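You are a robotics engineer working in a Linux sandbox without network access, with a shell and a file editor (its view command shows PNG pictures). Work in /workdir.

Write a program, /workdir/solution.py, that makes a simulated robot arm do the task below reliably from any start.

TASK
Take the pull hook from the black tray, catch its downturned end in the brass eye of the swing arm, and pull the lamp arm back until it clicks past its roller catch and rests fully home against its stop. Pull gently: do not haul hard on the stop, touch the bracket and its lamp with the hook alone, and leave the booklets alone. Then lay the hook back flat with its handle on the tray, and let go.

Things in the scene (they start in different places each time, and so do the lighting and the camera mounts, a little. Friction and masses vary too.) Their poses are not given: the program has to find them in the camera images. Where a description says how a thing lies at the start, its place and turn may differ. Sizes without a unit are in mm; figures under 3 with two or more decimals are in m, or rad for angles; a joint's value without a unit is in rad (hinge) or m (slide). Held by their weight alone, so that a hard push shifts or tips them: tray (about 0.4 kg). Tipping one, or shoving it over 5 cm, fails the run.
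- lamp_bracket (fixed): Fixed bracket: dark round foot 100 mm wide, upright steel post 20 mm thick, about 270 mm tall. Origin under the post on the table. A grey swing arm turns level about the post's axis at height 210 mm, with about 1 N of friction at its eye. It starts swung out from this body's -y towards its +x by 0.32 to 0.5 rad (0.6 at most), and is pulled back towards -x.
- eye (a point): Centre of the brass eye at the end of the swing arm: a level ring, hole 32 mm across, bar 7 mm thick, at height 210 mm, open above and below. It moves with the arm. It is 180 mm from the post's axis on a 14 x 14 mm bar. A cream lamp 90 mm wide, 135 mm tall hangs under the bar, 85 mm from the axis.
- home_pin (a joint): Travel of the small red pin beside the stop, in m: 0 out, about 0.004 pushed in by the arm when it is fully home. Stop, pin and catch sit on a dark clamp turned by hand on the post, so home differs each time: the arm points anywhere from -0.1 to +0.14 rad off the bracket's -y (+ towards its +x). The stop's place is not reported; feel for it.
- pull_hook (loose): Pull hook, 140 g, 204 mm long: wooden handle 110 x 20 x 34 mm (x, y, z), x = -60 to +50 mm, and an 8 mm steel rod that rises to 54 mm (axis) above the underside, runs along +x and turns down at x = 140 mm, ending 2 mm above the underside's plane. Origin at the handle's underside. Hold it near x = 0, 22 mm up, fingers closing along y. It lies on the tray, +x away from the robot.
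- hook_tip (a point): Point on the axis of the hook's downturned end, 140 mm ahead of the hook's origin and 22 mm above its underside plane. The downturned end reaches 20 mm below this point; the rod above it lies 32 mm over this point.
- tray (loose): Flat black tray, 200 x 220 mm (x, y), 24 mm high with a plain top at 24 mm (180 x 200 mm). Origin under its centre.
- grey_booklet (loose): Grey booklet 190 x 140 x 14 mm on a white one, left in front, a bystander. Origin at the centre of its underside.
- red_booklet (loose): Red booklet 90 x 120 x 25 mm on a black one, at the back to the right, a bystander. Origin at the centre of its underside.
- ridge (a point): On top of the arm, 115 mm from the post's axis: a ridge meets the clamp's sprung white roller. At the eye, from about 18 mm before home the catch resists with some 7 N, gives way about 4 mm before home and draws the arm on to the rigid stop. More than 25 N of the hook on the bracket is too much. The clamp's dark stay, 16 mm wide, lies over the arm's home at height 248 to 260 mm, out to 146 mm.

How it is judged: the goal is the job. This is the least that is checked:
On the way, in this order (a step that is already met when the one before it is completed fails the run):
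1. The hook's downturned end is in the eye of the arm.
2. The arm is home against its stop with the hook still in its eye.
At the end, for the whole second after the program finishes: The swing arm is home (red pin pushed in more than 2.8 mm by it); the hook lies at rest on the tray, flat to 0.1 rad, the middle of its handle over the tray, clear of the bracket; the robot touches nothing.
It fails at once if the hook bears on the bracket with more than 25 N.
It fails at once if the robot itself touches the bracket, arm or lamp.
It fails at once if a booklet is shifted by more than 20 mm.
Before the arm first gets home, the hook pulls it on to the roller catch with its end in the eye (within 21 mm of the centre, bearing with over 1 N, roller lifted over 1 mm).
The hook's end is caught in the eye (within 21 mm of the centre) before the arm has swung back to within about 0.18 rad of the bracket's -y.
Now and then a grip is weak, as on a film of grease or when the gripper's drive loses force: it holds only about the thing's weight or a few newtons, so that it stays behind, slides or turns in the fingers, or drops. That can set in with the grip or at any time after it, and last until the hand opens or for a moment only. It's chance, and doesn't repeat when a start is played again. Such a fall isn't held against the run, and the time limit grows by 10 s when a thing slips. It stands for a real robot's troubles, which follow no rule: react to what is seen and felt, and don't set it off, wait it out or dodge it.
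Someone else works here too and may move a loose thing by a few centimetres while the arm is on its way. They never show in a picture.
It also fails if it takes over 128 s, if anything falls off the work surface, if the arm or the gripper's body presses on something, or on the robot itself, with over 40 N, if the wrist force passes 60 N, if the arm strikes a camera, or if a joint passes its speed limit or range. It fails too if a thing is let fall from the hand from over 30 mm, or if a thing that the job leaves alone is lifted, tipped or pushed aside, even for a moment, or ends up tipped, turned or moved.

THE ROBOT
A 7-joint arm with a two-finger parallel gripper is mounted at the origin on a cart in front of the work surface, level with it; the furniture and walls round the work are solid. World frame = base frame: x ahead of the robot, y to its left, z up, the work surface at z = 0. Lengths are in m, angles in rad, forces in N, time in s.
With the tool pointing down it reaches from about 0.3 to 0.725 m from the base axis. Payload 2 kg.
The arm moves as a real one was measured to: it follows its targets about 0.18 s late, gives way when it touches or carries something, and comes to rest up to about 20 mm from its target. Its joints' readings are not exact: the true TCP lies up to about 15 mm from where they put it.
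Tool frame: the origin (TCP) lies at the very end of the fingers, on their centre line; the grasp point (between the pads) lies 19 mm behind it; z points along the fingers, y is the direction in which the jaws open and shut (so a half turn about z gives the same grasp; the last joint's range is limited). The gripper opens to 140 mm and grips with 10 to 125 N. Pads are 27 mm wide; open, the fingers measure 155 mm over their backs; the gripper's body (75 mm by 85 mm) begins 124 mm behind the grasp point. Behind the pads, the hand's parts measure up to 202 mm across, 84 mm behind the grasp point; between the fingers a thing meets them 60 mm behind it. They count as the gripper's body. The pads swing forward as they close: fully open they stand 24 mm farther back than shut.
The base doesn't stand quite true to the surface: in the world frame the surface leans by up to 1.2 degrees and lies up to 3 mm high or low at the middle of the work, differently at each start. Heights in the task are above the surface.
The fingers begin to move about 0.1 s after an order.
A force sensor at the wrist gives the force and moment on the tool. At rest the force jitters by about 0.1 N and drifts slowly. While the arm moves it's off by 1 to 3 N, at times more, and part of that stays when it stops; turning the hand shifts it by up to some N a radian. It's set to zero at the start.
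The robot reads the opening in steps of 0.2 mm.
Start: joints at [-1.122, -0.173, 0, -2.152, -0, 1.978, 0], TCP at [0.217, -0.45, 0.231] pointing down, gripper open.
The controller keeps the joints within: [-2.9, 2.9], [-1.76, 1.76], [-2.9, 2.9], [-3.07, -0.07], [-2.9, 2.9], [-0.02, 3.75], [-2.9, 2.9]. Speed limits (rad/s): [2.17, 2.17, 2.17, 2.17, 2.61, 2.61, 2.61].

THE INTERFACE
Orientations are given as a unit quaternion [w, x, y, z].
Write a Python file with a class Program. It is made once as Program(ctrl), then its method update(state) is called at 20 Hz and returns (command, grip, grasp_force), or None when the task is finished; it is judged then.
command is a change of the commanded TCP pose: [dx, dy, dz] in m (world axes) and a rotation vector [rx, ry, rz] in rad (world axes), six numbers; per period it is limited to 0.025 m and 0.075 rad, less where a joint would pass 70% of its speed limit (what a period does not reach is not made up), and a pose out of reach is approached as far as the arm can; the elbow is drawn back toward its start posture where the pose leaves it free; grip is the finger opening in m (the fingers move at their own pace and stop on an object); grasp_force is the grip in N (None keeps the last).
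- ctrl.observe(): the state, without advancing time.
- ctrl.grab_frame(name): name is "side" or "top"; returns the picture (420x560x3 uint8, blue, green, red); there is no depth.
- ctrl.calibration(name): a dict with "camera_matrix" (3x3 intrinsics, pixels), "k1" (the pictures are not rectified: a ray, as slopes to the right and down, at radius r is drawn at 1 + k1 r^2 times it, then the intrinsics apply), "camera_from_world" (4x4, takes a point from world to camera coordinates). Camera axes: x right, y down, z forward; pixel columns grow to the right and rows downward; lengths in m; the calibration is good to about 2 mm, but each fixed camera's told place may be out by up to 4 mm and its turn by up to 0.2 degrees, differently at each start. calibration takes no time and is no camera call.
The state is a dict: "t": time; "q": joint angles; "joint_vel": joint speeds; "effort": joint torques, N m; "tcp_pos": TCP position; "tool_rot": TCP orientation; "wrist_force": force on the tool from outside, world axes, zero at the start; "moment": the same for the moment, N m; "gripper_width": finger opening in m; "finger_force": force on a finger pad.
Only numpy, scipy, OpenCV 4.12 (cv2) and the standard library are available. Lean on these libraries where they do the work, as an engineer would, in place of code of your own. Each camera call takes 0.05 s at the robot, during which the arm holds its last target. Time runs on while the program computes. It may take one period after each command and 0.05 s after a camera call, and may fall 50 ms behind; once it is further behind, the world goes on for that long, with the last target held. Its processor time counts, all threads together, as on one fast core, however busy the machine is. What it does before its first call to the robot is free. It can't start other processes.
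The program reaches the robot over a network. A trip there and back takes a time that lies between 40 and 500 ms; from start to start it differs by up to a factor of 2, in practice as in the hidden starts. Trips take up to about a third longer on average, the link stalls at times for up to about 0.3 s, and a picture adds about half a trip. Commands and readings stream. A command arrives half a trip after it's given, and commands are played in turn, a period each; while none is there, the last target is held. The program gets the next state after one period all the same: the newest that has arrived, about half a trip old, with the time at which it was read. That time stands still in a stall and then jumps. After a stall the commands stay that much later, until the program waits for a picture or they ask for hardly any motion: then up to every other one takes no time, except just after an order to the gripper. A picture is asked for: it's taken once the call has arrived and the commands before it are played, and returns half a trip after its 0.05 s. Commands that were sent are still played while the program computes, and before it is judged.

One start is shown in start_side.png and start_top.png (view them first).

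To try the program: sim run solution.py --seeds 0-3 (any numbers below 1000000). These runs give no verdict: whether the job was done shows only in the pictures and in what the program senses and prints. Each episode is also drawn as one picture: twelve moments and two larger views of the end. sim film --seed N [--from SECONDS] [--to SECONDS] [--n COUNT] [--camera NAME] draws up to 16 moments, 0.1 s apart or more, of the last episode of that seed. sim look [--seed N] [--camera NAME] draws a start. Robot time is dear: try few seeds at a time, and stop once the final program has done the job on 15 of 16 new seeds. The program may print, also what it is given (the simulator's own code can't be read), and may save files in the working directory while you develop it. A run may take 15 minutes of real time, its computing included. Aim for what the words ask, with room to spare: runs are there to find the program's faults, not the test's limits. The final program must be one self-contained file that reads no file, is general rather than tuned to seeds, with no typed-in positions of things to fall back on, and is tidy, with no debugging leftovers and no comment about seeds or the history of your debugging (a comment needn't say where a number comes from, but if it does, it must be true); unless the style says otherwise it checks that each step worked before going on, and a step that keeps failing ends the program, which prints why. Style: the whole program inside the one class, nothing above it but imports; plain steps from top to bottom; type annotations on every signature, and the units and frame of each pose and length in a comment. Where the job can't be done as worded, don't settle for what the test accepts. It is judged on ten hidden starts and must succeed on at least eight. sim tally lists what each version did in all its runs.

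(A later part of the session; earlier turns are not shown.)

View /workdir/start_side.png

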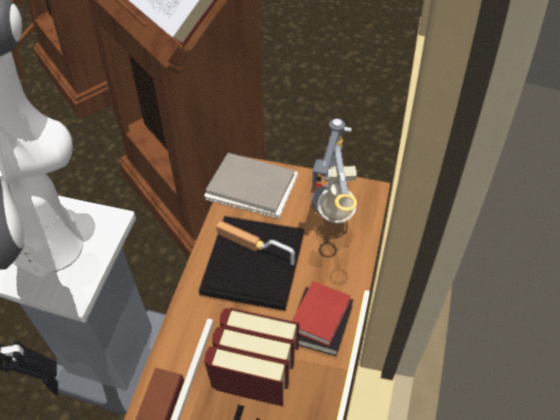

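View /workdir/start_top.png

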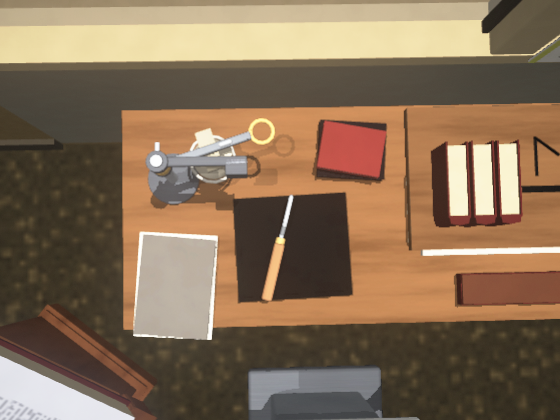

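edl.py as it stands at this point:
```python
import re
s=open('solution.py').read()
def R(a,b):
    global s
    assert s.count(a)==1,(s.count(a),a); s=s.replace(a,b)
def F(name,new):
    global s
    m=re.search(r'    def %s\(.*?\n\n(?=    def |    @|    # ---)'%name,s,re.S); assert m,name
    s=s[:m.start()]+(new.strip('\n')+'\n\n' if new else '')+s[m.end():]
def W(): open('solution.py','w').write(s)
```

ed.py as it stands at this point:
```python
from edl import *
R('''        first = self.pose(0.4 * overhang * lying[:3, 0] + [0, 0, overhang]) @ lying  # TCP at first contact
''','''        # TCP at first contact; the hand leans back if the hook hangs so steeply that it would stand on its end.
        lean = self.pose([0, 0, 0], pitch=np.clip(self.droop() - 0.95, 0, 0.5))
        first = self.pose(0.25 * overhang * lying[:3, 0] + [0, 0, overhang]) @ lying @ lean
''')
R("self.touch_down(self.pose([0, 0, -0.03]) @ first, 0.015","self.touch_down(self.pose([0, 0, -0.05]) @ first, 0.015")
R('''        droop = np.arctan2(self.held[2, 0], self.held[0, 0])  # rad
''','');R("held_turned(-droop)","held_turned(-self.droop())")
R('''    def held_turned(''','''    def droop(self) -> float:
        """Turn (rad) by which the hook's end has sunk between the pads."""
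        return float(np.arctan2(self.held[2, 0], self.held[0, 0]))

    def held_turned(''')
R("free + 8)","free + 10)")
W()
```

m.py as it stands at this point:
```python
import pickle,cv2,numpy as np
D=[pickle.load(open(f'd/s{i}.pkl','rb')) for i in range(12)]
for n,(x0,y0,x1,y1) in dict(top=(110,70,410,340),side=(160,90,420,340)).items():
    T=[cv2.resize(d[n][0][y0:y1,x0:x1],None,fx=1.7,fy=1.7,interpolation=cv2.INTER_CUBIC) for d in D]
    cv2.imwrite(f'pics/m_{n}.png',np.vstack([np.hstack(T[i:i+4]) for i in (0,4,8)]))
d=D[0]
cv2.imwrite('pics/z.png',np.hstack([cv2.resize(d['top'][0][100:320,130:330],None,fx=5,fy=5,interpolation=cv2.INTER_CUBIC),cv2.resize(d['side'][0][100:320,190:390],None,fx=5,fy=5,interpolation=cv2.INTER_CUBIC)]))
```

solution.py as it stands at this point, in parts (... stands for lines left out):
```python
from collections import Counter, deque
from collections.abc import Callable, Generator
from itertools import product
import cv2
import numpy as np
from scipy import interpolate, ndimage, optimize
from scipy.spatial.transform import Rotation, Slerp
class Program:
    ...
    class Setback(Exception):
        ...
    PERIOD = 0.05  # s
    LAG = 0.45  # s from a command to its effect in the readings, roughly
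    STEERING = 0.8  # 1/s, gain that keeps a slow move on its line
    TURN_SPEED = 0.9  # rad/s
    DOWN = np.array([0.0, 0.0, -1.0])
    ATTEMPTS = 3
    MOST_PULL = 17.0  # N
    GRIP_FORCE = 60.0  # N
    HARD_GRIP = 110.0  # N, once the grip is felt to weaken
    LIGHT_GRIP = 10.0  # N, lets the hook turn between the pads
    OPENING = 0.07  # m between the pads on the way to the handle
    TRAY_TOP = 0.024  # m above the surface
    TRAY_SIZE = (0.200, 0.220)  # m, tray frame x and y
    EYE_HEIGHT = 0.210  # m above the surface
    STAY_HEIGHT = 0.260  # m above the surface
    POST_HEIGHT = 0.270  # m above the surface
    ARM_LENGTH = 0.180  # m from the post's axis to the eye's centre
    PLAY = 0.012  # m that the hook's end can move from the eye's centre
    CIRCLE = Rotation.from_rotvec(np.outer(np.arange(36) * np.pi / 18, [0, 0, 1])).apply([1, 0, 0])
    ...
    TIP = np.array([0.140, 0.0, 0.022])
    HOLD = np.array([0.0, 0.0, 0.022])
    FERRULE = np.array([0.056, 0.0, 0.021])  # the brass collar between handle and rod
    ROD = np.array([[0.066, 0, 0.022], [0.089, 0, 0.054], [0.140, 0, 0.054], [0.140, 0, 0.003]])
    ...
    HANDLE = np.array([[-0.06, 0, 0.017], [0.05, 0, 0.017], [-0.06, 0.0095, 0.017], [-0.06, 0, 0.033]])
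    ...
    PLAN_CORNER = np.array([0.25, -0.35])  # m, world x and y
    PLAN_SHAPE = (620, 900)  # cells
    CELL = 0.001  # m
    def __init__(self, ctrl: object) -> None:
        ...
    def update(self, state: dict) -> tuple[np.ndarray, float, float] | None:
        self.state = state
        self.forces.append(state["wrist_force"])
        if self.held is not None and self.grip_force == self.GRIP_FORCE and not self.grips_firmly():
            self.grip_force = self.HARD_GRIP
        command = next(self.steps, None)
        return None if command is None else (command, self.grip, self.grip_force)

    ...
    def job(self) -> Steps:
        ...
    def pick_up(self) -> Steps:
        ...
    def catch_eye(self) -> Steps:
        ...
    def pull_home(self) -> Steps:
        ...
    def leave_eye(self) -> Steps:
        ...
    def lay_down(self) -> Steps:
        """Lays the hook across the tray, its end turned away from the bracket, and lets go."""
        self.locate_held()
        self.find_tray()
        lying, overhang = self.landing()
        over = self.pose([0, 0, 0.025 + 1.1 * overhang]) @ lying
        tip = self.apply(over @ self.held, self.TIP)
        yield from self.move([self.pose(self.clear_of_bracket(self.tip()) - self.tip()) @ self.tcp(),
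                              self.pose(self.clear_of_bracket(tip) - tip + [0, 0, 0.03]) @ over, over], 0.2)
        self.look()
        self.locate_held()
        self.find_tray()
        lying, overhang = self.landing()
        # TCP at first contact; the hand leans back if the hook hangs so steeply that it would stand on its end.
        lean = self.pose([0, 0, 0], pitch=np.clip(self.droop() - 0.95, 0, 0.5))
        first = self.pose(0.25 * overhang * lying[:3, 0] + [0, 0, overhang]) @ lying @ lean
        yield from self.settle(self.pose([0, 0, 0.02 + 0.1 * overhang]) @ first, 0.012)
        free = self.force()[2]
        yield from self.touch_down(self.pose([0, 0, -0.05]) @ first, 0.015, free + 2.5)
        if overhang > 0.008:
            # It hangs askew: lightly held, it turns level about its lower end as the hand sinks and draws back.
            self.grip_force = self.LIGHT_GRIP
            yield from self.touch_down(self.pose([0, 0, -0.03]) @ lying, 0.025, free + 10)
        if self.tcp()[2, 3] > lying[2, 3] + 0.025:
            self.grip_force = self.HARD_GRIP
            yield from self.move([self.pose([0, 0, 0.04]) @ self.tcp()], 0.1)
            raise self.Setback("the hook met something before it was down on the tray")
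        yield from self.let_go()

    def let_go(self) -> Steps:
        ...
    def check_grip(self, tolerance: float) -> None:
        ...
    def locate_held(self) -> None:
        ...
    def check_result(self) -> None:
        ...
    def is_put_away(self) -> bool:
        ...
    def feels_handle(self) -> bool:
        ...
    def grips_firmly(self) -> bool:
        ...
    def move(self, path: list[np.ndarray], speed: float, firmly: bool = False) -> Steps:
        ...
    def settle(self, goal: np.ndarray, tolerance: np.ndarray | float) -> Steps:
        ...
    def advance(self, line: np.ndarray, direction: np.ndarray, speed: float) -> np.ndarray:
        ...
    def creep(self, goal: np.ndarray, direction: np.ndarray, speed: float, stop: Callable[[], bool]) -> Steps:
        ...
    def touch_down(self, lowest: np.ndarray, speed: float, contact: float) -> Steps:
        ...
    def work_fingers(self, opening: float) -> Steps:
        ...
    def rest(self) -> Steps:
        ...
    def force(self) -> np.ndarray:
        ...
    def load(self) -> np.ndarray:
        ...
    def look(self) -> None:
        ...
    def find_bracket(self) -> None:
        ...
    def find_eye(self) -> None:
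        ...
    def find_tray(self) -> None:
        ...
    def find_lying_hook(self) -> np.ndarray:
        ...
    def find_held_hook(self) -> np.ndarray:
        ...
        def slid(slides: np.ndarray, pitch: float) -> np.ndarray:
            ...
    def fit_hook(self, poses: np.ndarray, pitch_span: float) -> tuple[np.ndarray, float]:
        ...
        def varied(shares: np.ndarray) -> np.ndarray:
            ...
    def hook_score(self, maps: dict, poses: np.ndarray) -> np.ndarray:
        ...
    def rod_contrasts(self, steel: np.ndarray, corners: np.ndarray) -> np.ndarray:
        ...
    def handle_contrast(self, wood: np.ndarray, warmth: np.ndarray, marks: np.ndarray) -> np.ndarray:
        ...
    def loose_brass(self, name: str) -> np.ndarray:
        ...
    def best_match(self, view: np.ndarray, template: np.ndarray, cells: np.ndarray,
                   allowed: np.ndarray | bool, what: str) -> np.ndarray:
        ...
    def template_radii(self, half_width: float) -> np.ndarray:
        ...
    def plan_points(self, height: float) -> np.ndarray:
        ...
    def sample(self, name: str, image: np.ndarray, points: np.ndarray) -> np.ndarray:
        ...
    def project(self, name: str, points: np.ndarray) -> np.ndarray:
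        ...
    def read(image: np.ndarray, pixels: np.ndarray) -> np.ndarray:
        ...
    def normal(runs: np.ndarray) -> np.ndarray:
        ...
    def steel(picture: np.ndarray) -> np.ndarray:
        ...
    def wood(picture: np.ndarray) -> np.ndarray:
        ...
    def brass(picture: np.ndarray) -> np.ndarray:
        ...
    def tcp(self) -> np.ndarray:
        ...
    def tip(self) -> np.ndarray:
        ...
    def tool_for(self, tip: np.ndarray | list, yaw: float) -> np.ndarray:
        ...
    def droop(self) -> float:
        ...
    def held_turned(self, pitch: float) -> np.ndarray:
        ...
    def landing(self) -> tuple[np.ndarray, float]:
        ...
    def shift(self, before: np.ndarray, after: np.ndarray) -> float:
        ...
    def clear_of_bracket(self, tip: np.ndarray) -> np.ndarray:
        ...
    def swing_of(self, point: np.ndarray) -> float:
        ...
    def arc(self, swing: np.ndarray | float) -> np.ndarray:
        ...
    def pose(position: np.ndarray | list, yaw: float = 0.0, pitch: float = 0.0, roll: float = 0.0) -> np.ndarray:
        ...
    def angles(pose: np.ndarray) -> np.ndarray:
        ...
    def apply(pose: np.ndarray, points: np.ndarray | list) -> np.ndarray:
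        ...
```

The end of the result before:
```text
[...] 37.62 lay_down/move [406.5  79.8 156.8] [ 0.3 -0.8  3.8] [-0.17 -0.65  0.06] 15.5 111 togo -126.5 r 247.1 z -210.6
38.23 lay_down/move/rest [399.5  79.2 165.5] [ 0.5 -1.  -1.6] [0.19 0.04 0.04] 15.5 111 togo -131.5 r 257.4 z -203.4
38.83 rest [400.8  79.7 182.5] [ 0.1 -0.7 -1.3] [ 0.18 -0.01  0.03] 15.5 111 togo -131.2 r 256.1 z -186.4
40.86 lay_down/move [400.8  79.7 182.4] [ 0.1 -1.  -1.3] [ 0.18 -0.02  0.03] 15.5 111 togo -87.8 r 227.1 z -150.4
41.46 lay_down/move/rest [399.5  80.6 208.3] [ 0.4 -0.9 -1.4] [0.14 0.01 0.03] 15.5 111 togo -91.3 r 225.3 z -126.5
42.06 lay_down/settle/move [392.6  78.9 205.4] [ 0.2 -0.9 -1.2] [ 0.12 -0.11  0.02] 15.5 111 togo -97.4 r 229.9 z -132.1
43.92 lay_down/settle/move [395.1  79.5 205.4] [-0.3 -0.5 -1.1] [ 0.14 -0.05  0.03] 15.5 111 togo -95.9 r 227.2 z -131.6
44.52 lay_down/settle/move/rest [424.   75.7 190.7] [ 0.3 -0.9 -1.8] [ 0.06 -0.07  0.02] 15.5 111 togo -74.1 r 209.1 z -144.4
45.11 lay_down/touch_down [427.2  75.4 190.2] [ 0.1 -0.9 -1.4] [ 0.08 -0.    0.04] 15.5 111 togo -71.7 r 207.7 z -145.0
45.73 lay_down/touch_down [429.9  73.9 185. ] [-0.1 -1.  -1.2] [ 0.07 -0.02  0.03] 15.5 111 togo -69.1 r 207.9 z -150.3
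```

```bash
cd /workdir; cmp keep.py solution.py; cat > ed.py <<'E'
from edl import *
R("            self.grip_force = self.LIGHT_GRIP\n","            self.grip, self.grip_force = self.LIGHT_OPENING, self.LIGHT_GRIP\n")
R("            self.grip_force = self.HARD_GRIP\n            yield","            self.grip, self.grip_force = 0.0, self.HARD_GRIP\n            yield")
R("    OPENING =","    LIGHT_OPENING = 0.0195  # m between pads that barely press on the handle\n    OPENING =")
W()
E
python3 ed.py; awk 'length>120{print FILENAME": "FNR}' solution.py; sed -n 1,345p solution.py
```

```text
solution.py: 378
solution.py: 422
from collections import Counter, deque
from collections.abc import Callable, Generator
from itertools import product

import cv2
import numpy as np
from scipy import interpolate, ndimage, optimize
from scipy.spatial.transform import Rotation, Slerp


class Program:
    """Takes the pull hook, pulls the lamp arm home with it and lays it back on the tray.

    Lengths are in m, angles in rad, forces in N and times in s. A pose is a 4x4 matrix.
    Poses and points are in the world frame unless a comment names another frame.
    """

    class Setback(Exception):
        """A step did not work: the hook is put down and the job taken up again."""

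    Steps = Generator[np.ndarray, None, None]  # yields one command per period

    PERIOD = 0.05  # s
    LAG = 0.45  # s from a command to its effect in the readings, roughly
    STEERING = 0.8  # 1/s, gain that keeps a slow move on its line
    TURN_SPEED = 0.9  # rad/s
    DOWN = np.array([0.0, 0.0, -1.0])
    ATTEMPTS = 3
    MOST_PULL = 17.0  # N
    GRIP_FORCE = 60.0  # N
    HARD_GRIP = 110.0  # N, once the grip is felt to weaken
    LIGHT_GRIP = 10.0  # N, lets the hook turn between the pads
    LIGHT_OPENING = 0.0195  # m between pads that barely press on the handle
    OPENING = 0.07  # m between the pads on the way to the handle

    TRAY_TOP = 0.024  # m above the surface
    TRAY_SIZE = (0.200, 0.220)  # m, tray frame x and y
    EYE_HEIGHT = 0.210  # m above the surface
    STAY_HEIGHT = 0.260  # m above the surface
    POST_HEIGHT = 0.270  # m above the surface
    ARM_LENGTH = 0.180  # m from the post's axis to the eye's centre
    PLAY = 0.012  # m that the hook's end can move from the eye's centre

    CIRCLE = Rotation.from_rotvec(np.outer(np.arange(36) * np.pi / 18, [0, 0, 1])).apply([1, 0, 0])

    # Points of the hook: m, hook frame.
    TIP = np.array([0.140, 0.0, 0.022])
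    HOLD = np.array([0.0, 0.0, 0.022])
    FERRULE = np.array([0.056, 0.0, 0.021])  # the brass collar between handle and rod
    ROD = np.array([[0.066, 0, 0.022], [0.089, 0, 0.054], [0.140, 0, 0.054], [0.140, 0, 0.003]])
    # The rear and front ends of the handle's axis, then the side and the top of its rear face.
    HANDLE = np.array([[-0.06, 0, 0.017], [0.05, 0, 0.017], [-0.06, 0.0095, 0.017], [-0.06, 0, 0.033]])

    # Plan views span what the arm can reach with the hook: rows along x, columns along y.
    PLAN_CORNER = np.array([0.25, -0.35])  # m, world x and y
    PLAN_SHAPE = (620, 900)  # cells
    CELL = 0.001  # m

    def __init__(self, ctrl: object) -> None:
        self.ctrl = ctrl
        self.cameras = {name: dict(ctrl.calibration(name)) for name in ("top", "side")}
        self.pictures = {}
        self.state = ctrl.observe()
        self.forces = deque(maxlen=3)  # N, world axes
        self.unloaded = np.zeros(3)  # N, world axes: the reading with the hook free over the eye
        self.grip = self.OPENING  # m
        self.grip_force = self.GRIP_FORCE  # N
        self.held = None  # pose of the hook in the tool frame while it is held
        self.tray = None  # pose of the middle of the tray's top
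        self.eye = None  # m, centre of the eye
        self.post = None  # m, the post's axis at the eye's height
        self.home = None  # rad, the arm's swing at home, as in swing_of
        self.is_home = False
        self.is_at_eye = False  # whether the hook's end may be in the eye
        self.steps = self.job()

    def update(self, state: dict) -> tuple[np.ndarray, float, float] | None:
        self.state = state
        self.forces.append(state["wrist_force"])
        if self.held is not None and self.grip_force == self.GRIP_FORCE and not self.grips_firmly():
            self.grip_force = self.HARD_GRIP
        command = next(self.steps, None)
        return None if command is None else (command, self.grip, self.grip_force)

    # ------------------------------------------------------------------ the job

    def job(self) -> Steps:
        """Does the job; after a setback it puts the hook down and goes on from there."""
        setbacks = Counter()
        while True:
            try:
                self.look()
                if self.home is None:
                    self.find_bracket()
                self.find_eye()
                if self.held is not None:
                    yield from self.leave_eye()
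                    yield from self.lay_down()
                if not (self.is_home and self.is_put_away()):
                    yield from self.pick_up()
                    if not self.is_home:
                        yield from self.catch_eye()
                        yield from self.pull_home()
                        yield from self.leave_eye()
                    yield from self.lay_down()
                    self.check_result()
                print("Done: the arm is home and the hook lies on the tray.")
                return
            except self.Setback as setback:
                setbacks[str(setback)] += 1
                if setbacks[str(setback)] == self.ATTEMPTS:
                    print(f"Giving up after {self.ATTEMPTS} tries: {setback}.")
                    return
                print(f"Setback at {self.state['t']:.1f} s: {setback}.")
                yield from self.rest()

    def pick_up(self) -> Steps:
        """Grips the handle just above what it lies on, and lifts the hook a little."""
        self.grip, self.grip_force = self.OPENING, self.GRIP_FORCE
        hook = self.find_lying_hook()
        for _ in range(self.ATTEMPTS):
            if hook[2, 2] < 0.9:
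                raise self.Setback("the hook lies on its side")
            stay = np.linspace(self.post, self.arc(self.home), 10)
            if np.linalg.norm((stay - hook[:3, 3])[:, :2], axis=1).min() < 0.08:
                raise self.Setback("the hook lies too near the bracket for the hand")
            grasp = self.pose(hook[:3, 3], self.angles(hook)[0], roll=np.pi)  # TCP at the underside
            hover = self.pose([0, 0, 0.065]) @ grasp
            if np.linalg.norm(hover[:2, 3] - self.tcp()[:2, 3]) > 0.15:
                yield from self.move([self.pose([-0.05, -0.03, 0.20]) @ grasp, hover], 0.35)
            yield from self.settle(hover, 0.007)
            self.look()
            before, hook = hook, self.find_lying_hook()
            if self.shift(before, hook) > 0.010:
                continue
            yield from self.touch_down(self.pose([0, 0, -0.03]) @ grasp, 0.025, self.force()[2] + 2.5)
            floor = self.tcp()[2, 3]  # m, TCP height at which the open fingers touch
            self.look()
            before, hook = hook, self.find_lying_hook()
            if self.shift(before, hook) < 0.010 and floor < grasp[2, 3] + 0.022:
                break
            yield from self.move([hover], 0.1)
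        else:
            raise self.Setback("the fingers do not get round the handle")

        grasp[2, 3] = floor + 0.009  # the pads swing about 5 mm forward as they close
        yield from self.creep(grasp, -self.DOWN, 0.015, lambda: False)
        yield from self.settle(grasp, np.array([0.008, 0.008, 0.002]))
        for _ in range(self.ATTEMPTS):
            yield from self.work_fingers(0.0)
            self.look()
            if self.grips_firmly():
                break
            print(f"The grip is weak or empty at {self.state['t']:.1f} s: gripping again.")
            yield from self.work_fingers(self.OPENING)
        else:
            yield from self.let_go()
            raise self.Setback("the fingers get no firm grip on the handle")
        hook = self.find_lying_hook()
        level = self.pose(self.apply(hook, self.TIP), self.angles(hook)[0]) @ self.pose(-self.TIP)
        self.held = np.linalg.inv(self.tcp()) @ level
        yield from self.move([self.pose([0, 0, 0.03]) @ grasp], 0.1)
        self.check_grip(0.010)

    def catch_eye(self) -> Steps:
        """Brings the hook's end over the eye by sight, and lowers it in."""
        yaw = (self.swing_of(self.eye) + self.home) / 2  # along the pull
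        above = self.eye + [0, 0, 0.042]
        start = self.clear_of_bracket(self.tip())
        yield from self.move([self.tool_for(start + [0, 0, 0.03], self.angles(self.tcp())[0]),
                              self.tool_for([*start[:2], above[2] + 0.01], yaw),
                              self.tool_for(self.arc(self.home) + [0, -0.02, 0.06], yaw),
                              self.tool_for(above, yaw)], 0.2, firmly=True)
        for _ in range(self.ATTEMPTS + 1):
            self.check_grip(0.018)
            if np.linalg.norm((self.tip() - self.eye)[:2]) < 0.005:
                break
            yield from self.settle(self.tool_for(self.eye + [0, 0, 0.038], yaw), np.array([0.003, 0.003, 0.006]))
        else:
            raise self.Setback("the hook's end does not come to rest over the eye")

        self.unloaded = self.force()
        self.is_at_eye = True
        yield from self.creep(self.tool_for(self.eye, yaw), self.DOWN, 0.025,
                              lambda: self.load()[2] > 2.5 or not self.grips_firmly())
        self.check_grip(0.010)
        offset = self.tip() - self.eye
        if np.linalg.norm(offset[:2]) > self.PLAY + 0.002 or offset[2] > 0.008:
            raise self.Setback("the hook's end did not go into the eye")

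    def pull_home(self) -> Steps:
        """Pulls along the eye's arc, slowly over the catch, until the stop is felt and seen."""
        yaw = self.angles(self.tcp() @ self.held)[0]
        for margin in (0.005, -0.001):  # m short of the stay at which resistance is taken for the stop
            for _ in range(round(20 / self.PERIOD)):
                swing = self.swing_of(self.tip())
                line = self.tool_for(self.arc(swing), yaw)
                outward = np.array([np.cos(swing), np.sin(swing), 0])
                to_go = (swing - self.home) * self.ARM_LENGTH + self.PLAY  # m of the eye's travel
                at_stop = to_go < margin and self.load() @ outward > 3
                too_hard = np.linalg.norm(self.load()) > self.MOST_PULL
                if at_stop or too_hard or to_go < -0.006 or not self.grips_firmly():
                    break
                speed = 0.025 if to_go > 0.028 else np.interp(self.load() @ outward, [3, 7], [0.012, 0.007])
                yield self.advance(line, -outward, speed)
            for _ in range(round(1.5 / self.PERIOD)):
                if self.load() @ outward < 2.5:
                    break
                yield self.advance(line, 0.98 * outward - 0.2 * self.DOWN, 0.04)  # the hand sags as it is relieved
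            yield from self.rest()
            self.check_grip(0.010)
            if self.is_home:
                return
        raise self.Setback("the arm stops short of home")

    def leave_eye(self) -> Steps:
        """Takes the load off the eye, lifts the hook's end out and draws it back from the bracket."""
        if not self.is_at_eye:
            return
        self.locate_held()
        goal = self.pose([*(self.eye - self.tip())[:2], 0]) @ self.tcp()
        yield from self.settle(goal, 0.008)
        rise = self.eye[2] + 0.05 - self.tip()[2]
        yield from self.creep(self.pose([0, 0, rise]) @ goal, -self.DOWN, 0.04, lambda: np.linalg.norm(self.load()) > 6)
        self.look()
        self.locate_held()
        if self.tip()[2] < self.eye[2] + 0.03:
            raise self.Setback("the hook's end did not come out of the eye")
        self.is_at_eye = False

    def lay_down(self) -> Steps:
        """Lays the hook across the tray, its end turned away from the bracket, and lets go."""
        self.locate_held()
        self.find_tray()
        lying, overhang = self.landing()
        over = self.pose([0, 0, 0.025 + 1.1 * overhang]) @ lying
        tip = self.apply(over @ self.held, self.TIP)
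        yield from self.move([self.pose(self.clear_of_bracket(self.tip()) - self.tip()) @ self.tcp(),
                              self.pose(self.clear_of_bracket(tip) - tip + [0, 0, 0.03]) @ over, over], 0.2)
        self.look()
        self.locate_held()
        self.find_tray()
        lying, overhang = self.landing()
        # TCP at first contact; the hand leans back if the hook hangs so steeply that it would stand on its end.
        lean = self.pose([0, 0, 0], pitch=np.clip(self.droop() - 0.95, 0, 0.5))
        first = self.pose(0.25 * overhang * lying[:3, 0] + [0, 0, overhang]) @ lying @ lean
        yield from self.settle(self.pose([0, 0, 0.02 + 0.1 * overhang]) @ first, 0.012)
        free = self.force()[2]
        yield from self.touch_down(self.pose([0, 0, -0.05]) @ first, 0.015, free + 2.5)
        if overhang > 0.008:
            # It hangs askew: lightly held, it turns level about its lower end as the hand sinks and draws back.
            self.grip, self.grip_force = self.LIGHT_OPENING, self.LIGHT_GRIP
            yield from self.touch_down(self.pose([0, 0, -0.03]) @ lying, 0.025, free + 10)
        if self.tcp()[2, 3] > lying[2, 3] + 0.025:
            self.grip, self.grip_force = 0.0, self.HARD_GRIP
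            yield from self.move([self.pose([0, 0, 0.04]) @ self.tcp()], 0.1)
            raise self.Setback("the hook met something before it was down on the tray")
        yield from self.let_go()

    def let_go(self) -> Steps:
        """Opens the fingers, lifts the hand clear of the handle and looks."""
        self.held = None
        yield from self.work_fingers(self.OPENING)
        yield from self.move([self.pose([0, 0, 0.075]) @ self.tcp()], 0.12)
        self.look()

    # ------------------------------------------------------------------ checks

    def check_grip(self, tolerance: float) -> None:
        """Looks whether the hook still sits in the fingers as it did, to a tolerance (m)."""
        before = self.held
        self.look()
        self.locate_held()
        if self.shift(before, self.held) > tolerance:
            raise self.Setback("the hook slipped in the fingers")
        if not self.grips_firmly():
            raise self.Setback("the grip has gone weak")

    def locate_held(self) -> None:
        """Takes the places of the eye and of the held hook from the last pictures."""
        self.find_eye()
        if not self.feels_handle():
            self.held, self.is_at_eye = None, False
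            raise self.Setback("the hook is gone from the fingers")
        self.held = np.linalg.inv(self.tcp()) @ self.find_held_hook()

    def check_result(self) -> None:
        """Checks in the last pictures that the job is done."""
        self.find_eye()
        if not self.is_home:
            raise self.Setback("the arm is not home")
        if not self.is_put_away():
            raise self.Setback("the hook does not lie flat on the tray")

    def is_put_away(self) -> bool:
        """Whether the last pictures show the hook flat, with its handle well on the tray."""
        self.find_tray()
        hook = np.linalg.inv(self.tray) @ self.find_lying_hook()  # frame of the tray's top
        return bool(hook[2, 2] > np.cos(0.15) and np.all(np.abs(hook[:3, 3]) < [0.075, 0.085, 0.015]))

    def feels_handle(self) -> bool:
        """Whether the closed fingers stand about a handle's width apart."""
        return 0.012 < self.state["gripper_width"] < 0.025

    def grips_firmly(self) -> bool:
        """Whether the pads press on the handle with about the force that was ordered."""
        return self.feels_handle() and self.state["finger_force"] > 0.7 * self.grip_force

    # ------------------------------------------------------------------ moving

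    def move(self, path: list[np.ndarray], speed: float, firmly: bool = False) -> Steps:
        """Takes the TCP through poses in one smooth stroke, at up to a speed (m/s).

        A move that needs the hook firmly held is broken off when the grip weakens.
        """
        start = self.tcp()
        poses = np.array([start, *path])
        turns = Rotation.from_matrix(poses[:, :3, :3])
        times = np.maximum(np.linalg.norm(np.diff(poses[:, :3, 3], axis=0), axis=1) / speed,
                           (turns[1:] * turns[:-1].inv()).magnitude() / self.TURN_SPEED)
        times = np.append(0, np.cumsum(times + 0.001))
        phases = np.linspace(0, np.pi, 4 + round(np.pi / 2 * times[-1] / self.PERIOD))
        moments = times[-1] * (1 - np.cos(phases)) / 2
        places = interpolate.make_interp_spline(times, poses[:, :3, 3], k=1)(moments)
        turns = Slerp(times, turns)(moments)
        for command in np.hstack([np.diff(places, axis=0), (turns[1:] * turns[:-1].inv()).as_rotvec()]):
            if firmly and not self.grips_firmly():
                raise self.Setback("the grip has gone weak")
            yield command
        yield from self.rest()

    def settle(self, goal: np.ndarray, tolerance: np.ndarray | float) -> Steps:
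        """Nudges the TCP towards a pose until it rests within a tolerance (m, per world axis)."""
        for _ in range(6):
            if np.all(np.abs(goal[:3, 3] - self.tcp()[:3, 3]) < tolerance):
                return
            yield from self.move([goal], 0.1)

    def advance(self, line: np.ndarray, direction: np.ndarray, speed: float) -> np.ndarray:
        """Command for one period along a world direction at a speed (m/s), steering on to the line
        through a TCP pose."""
        tcp = self.tcp()
        error = line[:3, 3] - tcp[:3, 3]
        aside = error - (error @ direction) * direction
        turn = Rotation.from_matrix(line[:3, :3] @ tcp[:3, :3].T).as_rotvec()
```

```bash
cd /workdir; cat > ed.py <<'E'
from edl import *
R("axis=1).min() < 0.08:","axis=1).min() < 0.07:")
R("hover = self.pose([0, 0, 0.065])","hover = self.pose([0, 0, 0.07])")
R('''        for margin in (0.005''','''        peak = 0.0  # N, the hardest pull so far
        for margin in (0.005''')
R('''                at_stop = to_go < margin and self.load() @ outward > 3
''','''                pull = self.load() @ outward
                peak = max(peak, pull)
                at_stop = to_go < margin and pull > 3
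                sliding = to_go < -0.006 or (to_go < margin + 0.006 and peak < 4.5)  # no stop, or no catch, was felt
''')
R("too_hard or to_go < -0.006 or","too_hard or sliding or");R("np.interp(self.load() @ outward,","np.interp(pull,")
R('''            self.check_grip(0.010)
            if self.is_home''','''            self.check_grip(0.008)
            if self.is_home''')
R("Takes the load off the eye, lifts the hook's end out and draws it back from the bracket.","Centres the hook's end in the eye and lifts it out.")
R('''        goal = self.pose([*(self.eye - self.tip())[:2], 0]) @ self.tcp()
        yield from self.settle(goal, 0.008)
''','''        goal, offset = self.tcp(), (self.eye - self.tip()) * [1, 1, 0]
        if np.linalg.norm(offset) < 0.02:  # it is inside the ring, not beside it
            goal = self.pose(offset) @ goal
            yield from self.settle(goal, 0.008)
''')
R('''s: {setback}.")
                yield from self.rest()
''','''s: {setback}.")
                yield from self.rest()
                if self.held is None and self.home is not None:
                    yield from self.stand_back()
''')
R('''    # ------------------------------------------------------------------ checks
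''','''    def stand_back(self) -> Steps:
        """Takes the empty hand up and out of the cameras' way, half way to where it started."""
        hand = self.tcp()[:3, 3]
        raised = np.array([min(hand[0], self.arc(self.home)[0] - 0.18), hand[1], 0.26])  # m, world
        yield from self.move([self.pose(place - hand) @ self.tcp() for place in (raised, (raised + self.start) / 2)], 0.3)

    # ------------------------------------------------------------------ checks
''')
R("        yield from self.move([self.pose(place - hand) @ self.tcp() for place in (raised, (raised + self.start) / 2)], 0.3)",
"        aside = (raised + self.start) / 2\n        yield from self.move([self.pose(place - hand) @ self.tcp() for place in (raised, aside)], 0.3)")
R("        self.forces = deque","        self.start = np.array(self.state[\"tcp_pos\"])  # m, world\n        self.forces = deque")
R('''        collar = self.sample("top", self.pictures["top"], [*self.post[:2], self.STAY_HEIGHT] + 0.014 * self.CIRCLE[None])''','''        collar = self.sample("top", self.pictures["top"], root + 0.014 * self.CIRCLE[None])''')
R("        axis = [*self.post[:2], self.STAY_HEIGHT] + along","        root = np.array([*self.post[:2], self.STAY_HEIGHT])  # m, world\n        axis = root + along")
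R("a dark grey strip whose edge on the arm's side is in plain view","a strip as grey as the collar, with a clear edge on the arm's side")
R("    CIRCLE = ","    # Points round a level circle of radius 1.\n    CIRCLE = ")
R("        above = self.eye + [0, 0, 0.042]\n","        above = self.eye + [0, 0, 0.042]  # m, world: the tip, with the end 18 mm clear of the ring\n")
R("roll=np.pi)  # TCP at the underside","roll=np.pi)  # TCP pose, world: at the underside")
R("- self.tip()[2]\n        yield from self.creep","- self.tip()[2]  # m\n        yield from self.creep")
W()
E
python3 ed.py; awk 'length>120{print FNR": "$0}' solution.py
```

```text
395:         while self.state["t"] < until or (self.state["t"] < until + 1 and np.abs(self.state["joint_vel"]).max() > 0.015):
```

```bash
cd /workdir; cat > ed.py <<'E'
from edl import *
R('''        while self.state["t"] < until or (self.state["t"] < until + 1 and np.abs(self.state["joint_vel"]).max() > 0.015):
''','''        while self.state["t"] < until:
            yield np.zeros(6)
        while self.state["t"] < until + 1 and np.abs(self.state["joint_vel"]).max() > 0.015:
''')
W()
E
python3 ed.py; sim run solution.py --seeds 100-107 | sed 's/(forces smoothed.*limit)//' | tee f1.txt
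```

```text
seed 100: ran (62.9 s, 4.12 s of it while the program computed)
  peaks : {'wrist_N': 13.49, 'joint_speed': 0.29}
  printed:
    Done: the arm is home and the hook lies on the tray.
seed 101: ran (72.22 s, 4.56 s of it while the program computed)
  peaks : {'wrist_N': 13.87, 'joint_speed': 0.31}
  printed:
    The grip is weak or empty at 17.2 s: gripping again.
    The grip is weak or empty at 21.0 s: gripping again.
    Done: the arm is home and the hook lies on the tray.
seed 102: ran (65.03 s, 3.77 s of it while the program computed)
  peaks : {'wrist_N': 14.23, 'joint_speed': 0.29}
  printed:
    Done: the arm is home and the hook lies on the tray.
seed 103: ran (66.52 s, 3.77 s of it while the program computed)
  peaks : {'wrist_N': 14.6, 'joint_speed': 0.29}
  printed:
    Done: the arm is home and the hook lies on the tray.
seed 104: ran (61.0 s, 3.85 s of it while the program computed)
  peaks : {'wrist_N': 14.32, 'joint_speed': 0.28}
  printed:
    Done: the arm is home and the hook lies on the tray.
seed 105: ran (64.44 s, 3.61 s of it while the program computed)
  peaks : {'wrist_N': 14.69, 'joint_speed': 0.3}
  printed:
    Done: the arm is home and the hook lies on the tray.
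seed 106: ran (64.58 s, 3.52 s of it while the program computed)
  peaks : {'wrist_N': 13.84, 'joint_speed': 0.29}
  printed:
    Done: the arm is home and the hook lies on the tray.
seed 107: ran (73.42 s, 3.73 s of it while the program computed)
  peaks : {'wrist_N': 13.59, 'joint_speed': 0.27}
  printed:
    The grip is weak or empty at 19.5 s: gripping again.
    Done: the arm is home and the hook lies on the tray.
seed 100 drawn, picture: /workdir/pics/film_44_100.png
seed 101 drawn, picture: /workdir/pics/film_44_101.png
seed 102 drawn, picture: /workdir/pics/film_44_102.png
seed 103 drawn, picture: /workdir/pics/film_44_103.png
seed 104 drawn, picture: /workdir/pics/film_44_104.png
seed 105 drawn, picture: /workdir/pics/film_44_105.png
seed 106 drawn, picture: /workdir/pics/film_44_106.png
seed 107 drawn, picture: /workdir/pics/film_44_107.png
8 run
```

```bash
cd /workdir; sim run solution.py --seeds 108-115 | sed 's/(forces smoothed.*limit)//' | tee f2.txt | grep -v -E "drawn|printed"; sim tally | tail -4
python3 - <<'E'
import cv2,re,numpy as np
T=[]
for s,f in re.findall(r'seed (\d+) drawn, picture: (\S+)',open('f1.txt').read()+open('f2.txt').read()):
    im=cv2.imread(f)[675:];t=np.hstack([im[90:360,130:440],im[100:370,770:1040]]);t=cv2.convertScaleAbs(cv2.resize(t,None,fx=1.15,fy=1.15,interpolation=2),alpha=1.5);cv2.putText(t,s,(5,20),0,.7,(255,255,255),2);T.append(t)
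T+=[T[0]*0]*2
cv2.imwrite('pics/z.png',np.vstack([np.hstack(T[i:i+3]) for i in range(0,18,3)]))
E
```

View /workdir/pics/z.png

```text
seed 108: ran (60.81 s, 3.32 s of it while the program computed)
  peaks : {'wrist_N': 14.42, 'joint_speed': 0.31}
    Done: the arm is home and the hook lies on the tray.
seed 109: ran (71.26 s, 3.63 s of it while the program computed)
  peaks : {'wrist_N': 13.43, 'joint_speed': 0.28}
    Done: the arm is home and the hook lies on the tray.
seed 110: ran (61.07 s, 3.82 s of it while the program computed)
  peaks : {'wrist_N': 14.21, 'joint_speed': 0.3}
    Done: the arm is home and the hook lies on the tray.
seed 111: ran (64.52 s, 3.88 s of it while the program computed)
  peaks : {'wrist_N': 14.31, 'joint_speed': 0.3}
    The grip is weak or empty at 16.6 s: gripping again.
    Done: the arm is home and the hook lies on the tray.
seed 112: ran (67.03 s, 4.13 s of it while the program computed)
  peaks : {'wrist_N': 13.43, 'joint_speed': 0.3}
    Done: the arm is home and the hook lies on the tray.
seed 113: ran (63.63 s, 3.77 s of it while the program computed)
  peaks : {'wrist_N': 13.48, 'joint_speed': 0.29}
    Done: the arm is home and the hook lies on the tray.
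seed 114: ran (62.46 s, 3.85 s of it while the program computed)
  peaks : {'wrist_N': 14.05, 'joint_speed': 0.3}
    Done: the arm is home and the hook lies on the tray.
seed 115: ran (61.83 s, 3.96 s of it while the program computed)
  peaks : {'wrist_N': 13.68, 'joint_speed': 0.29}
    Done: the arm is home and the hook lies on the tray.
8 run
version 11, dev.py: 1 runs, on seeds 10; peak wrist force 39 N, highest fall 448 mm, largest shift of a thing to be left alone 0 mm
version 12, dev.py: 1 runs, on seeds 10; peak wrist force 12 N, highest fall 0 mm, largest shift of a thing to be left alone 0 mm
version 13, dev.py: 1 runs, on seeds 10; peak wrist force 17 N, highest fall 0 mm, largest shift of a thing to be left alone 0 mm
version 14, solution.py as it stands: 16 runs, on seeds 100-115; peak wrist force 15 N, highest fall 0 mm, largest shift of a thing to be left alone 0 mm
```

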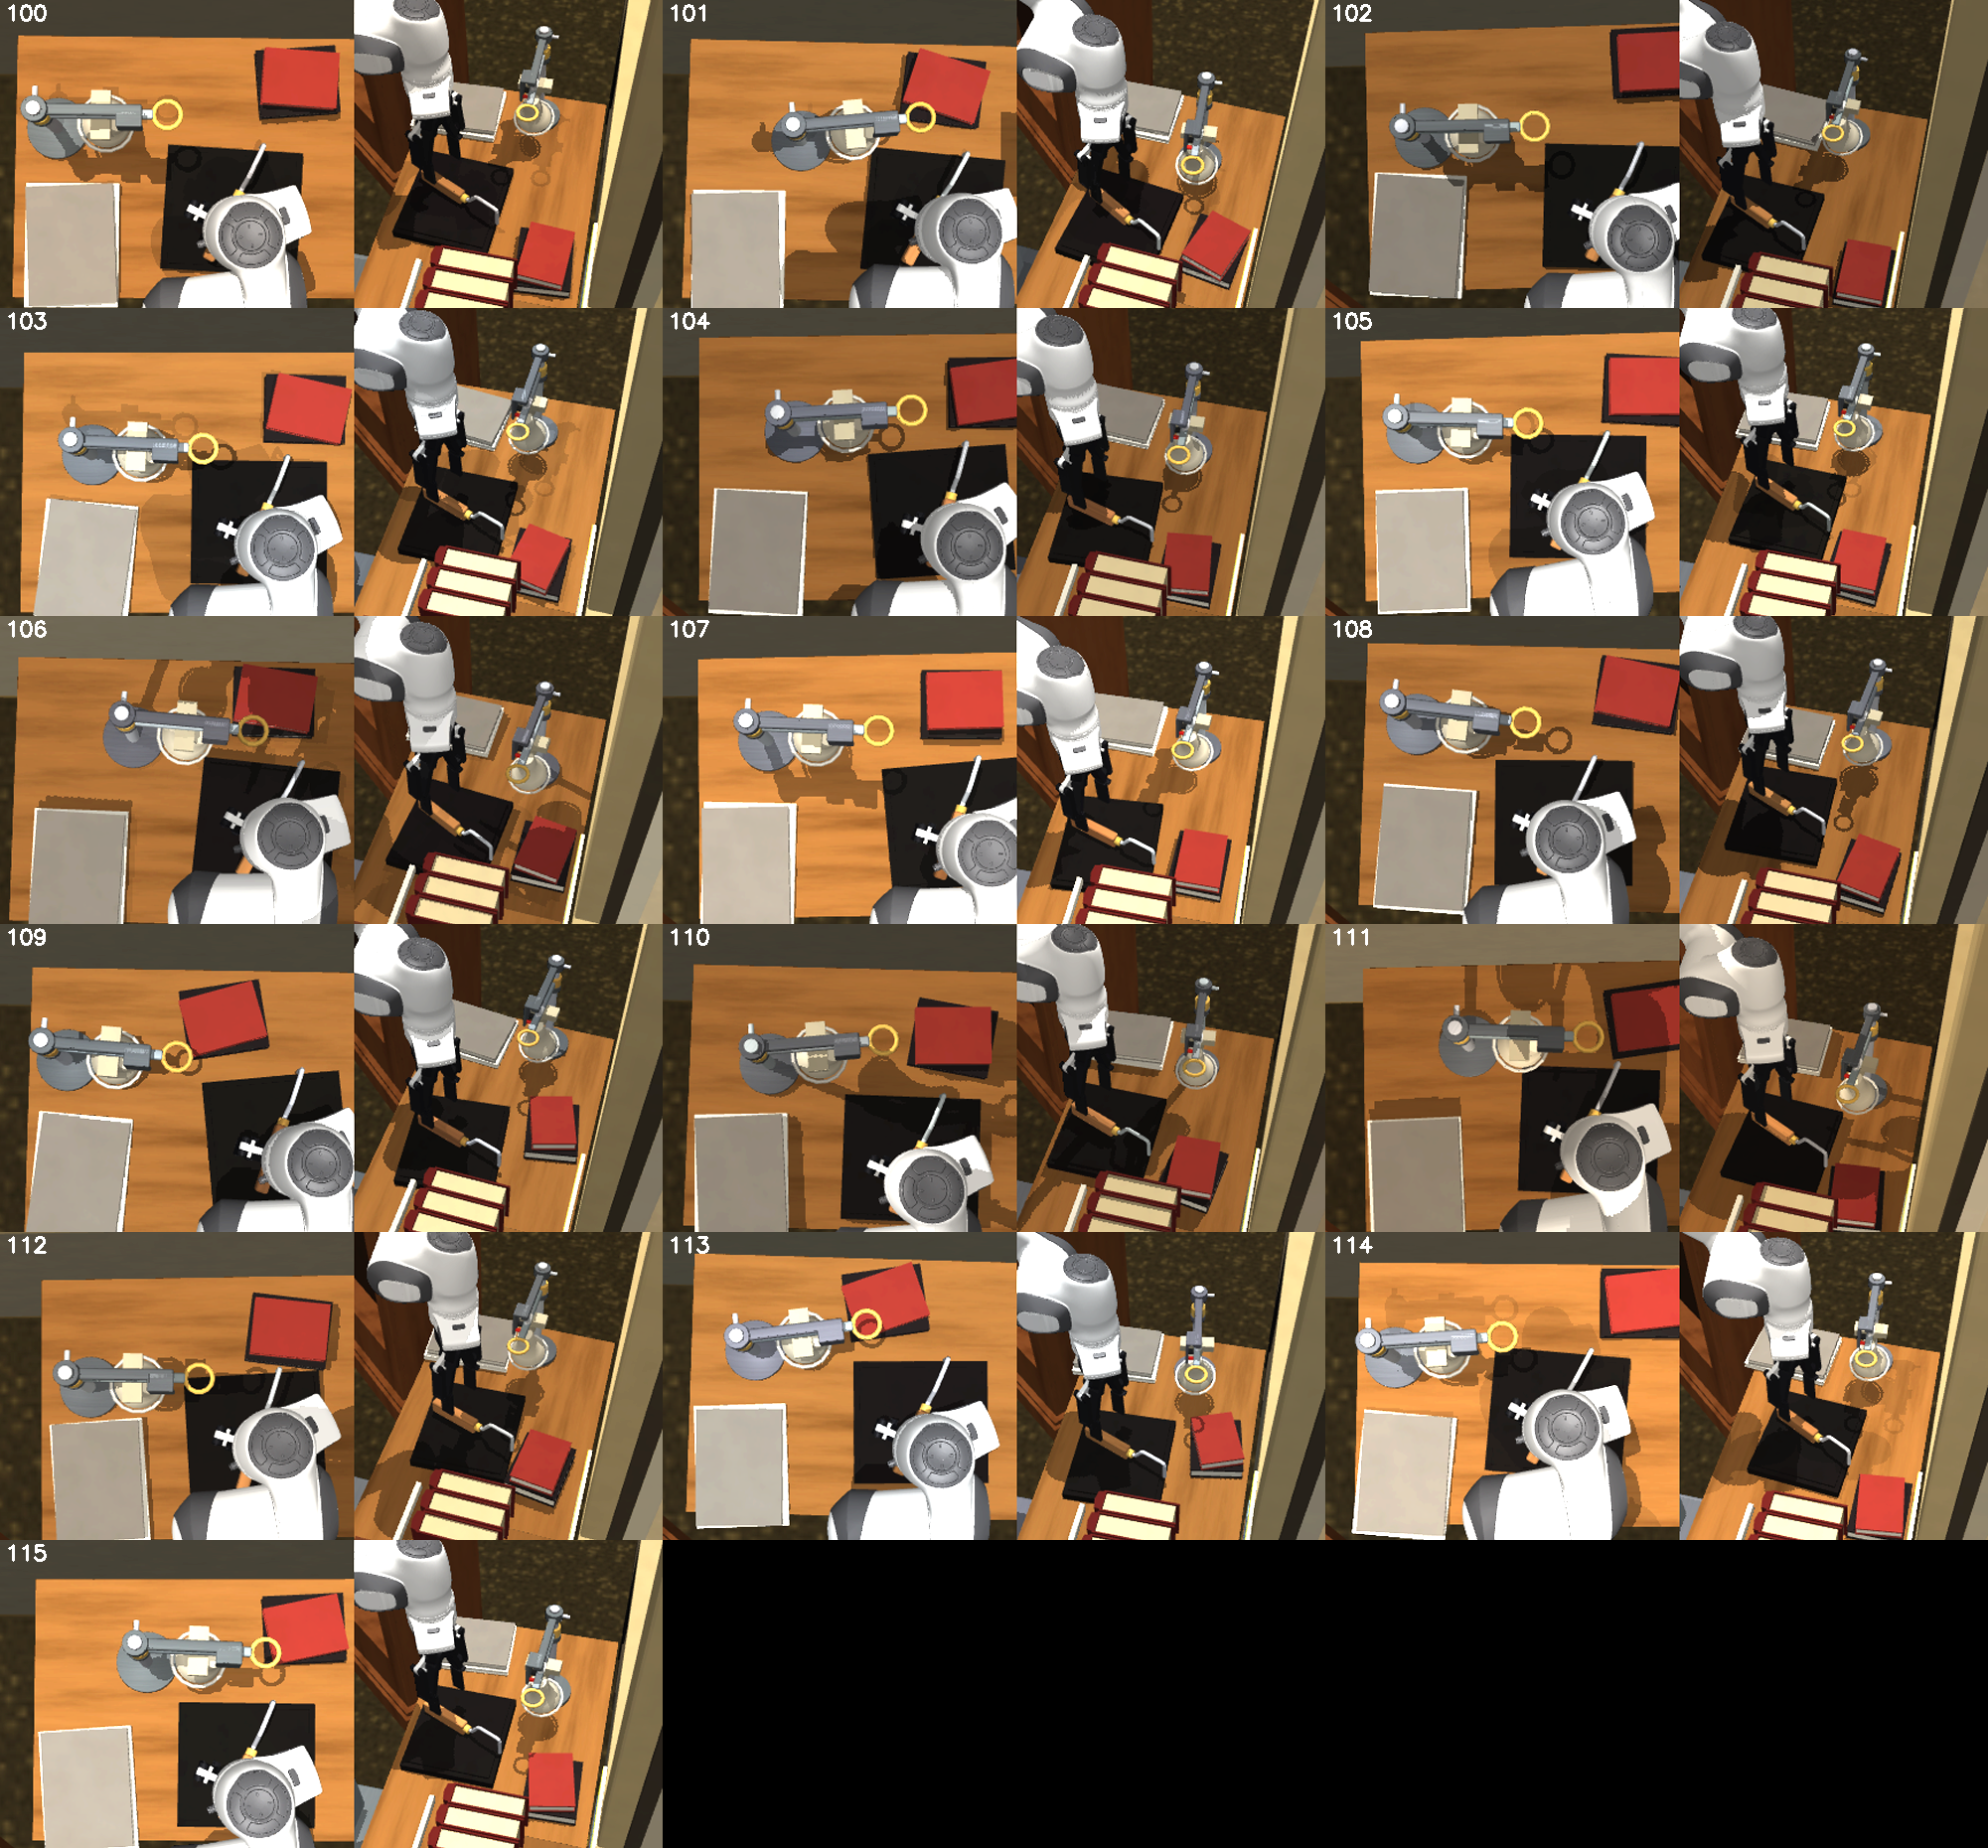

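```bash
cd /workdir; grep -nEi "dbg|seed|pickle|open\(|debug|\.028 if" solution.py; python3 - <<'E'
import ast
src=open('solution.py').read();t=ast.parse(src)
print({type(n).__name__ for n in t.body})
F=[f for f in ast.walk(t) if isinstance(f,ast.FunctionDef)]
print('unannotated',[f.name for f in F if f.returns is None or any(a.annotation is None and a.arg!='self' for a in f.args.args)],'unused',[f.name for f in F if src.count(f.name+'(')<2])
E
sim tally | tail -1
```

```text
{'ImportFrom', 'ClassDef', 'Import'}
unannotated [] unused ['__init__', 'update']
version 14, solution.py as it stands: 16 runs, on seeds 100-115; peak wrist force 15 N, highest fall 0 mm, largest shift of a thing to be left alone 0 mm
```

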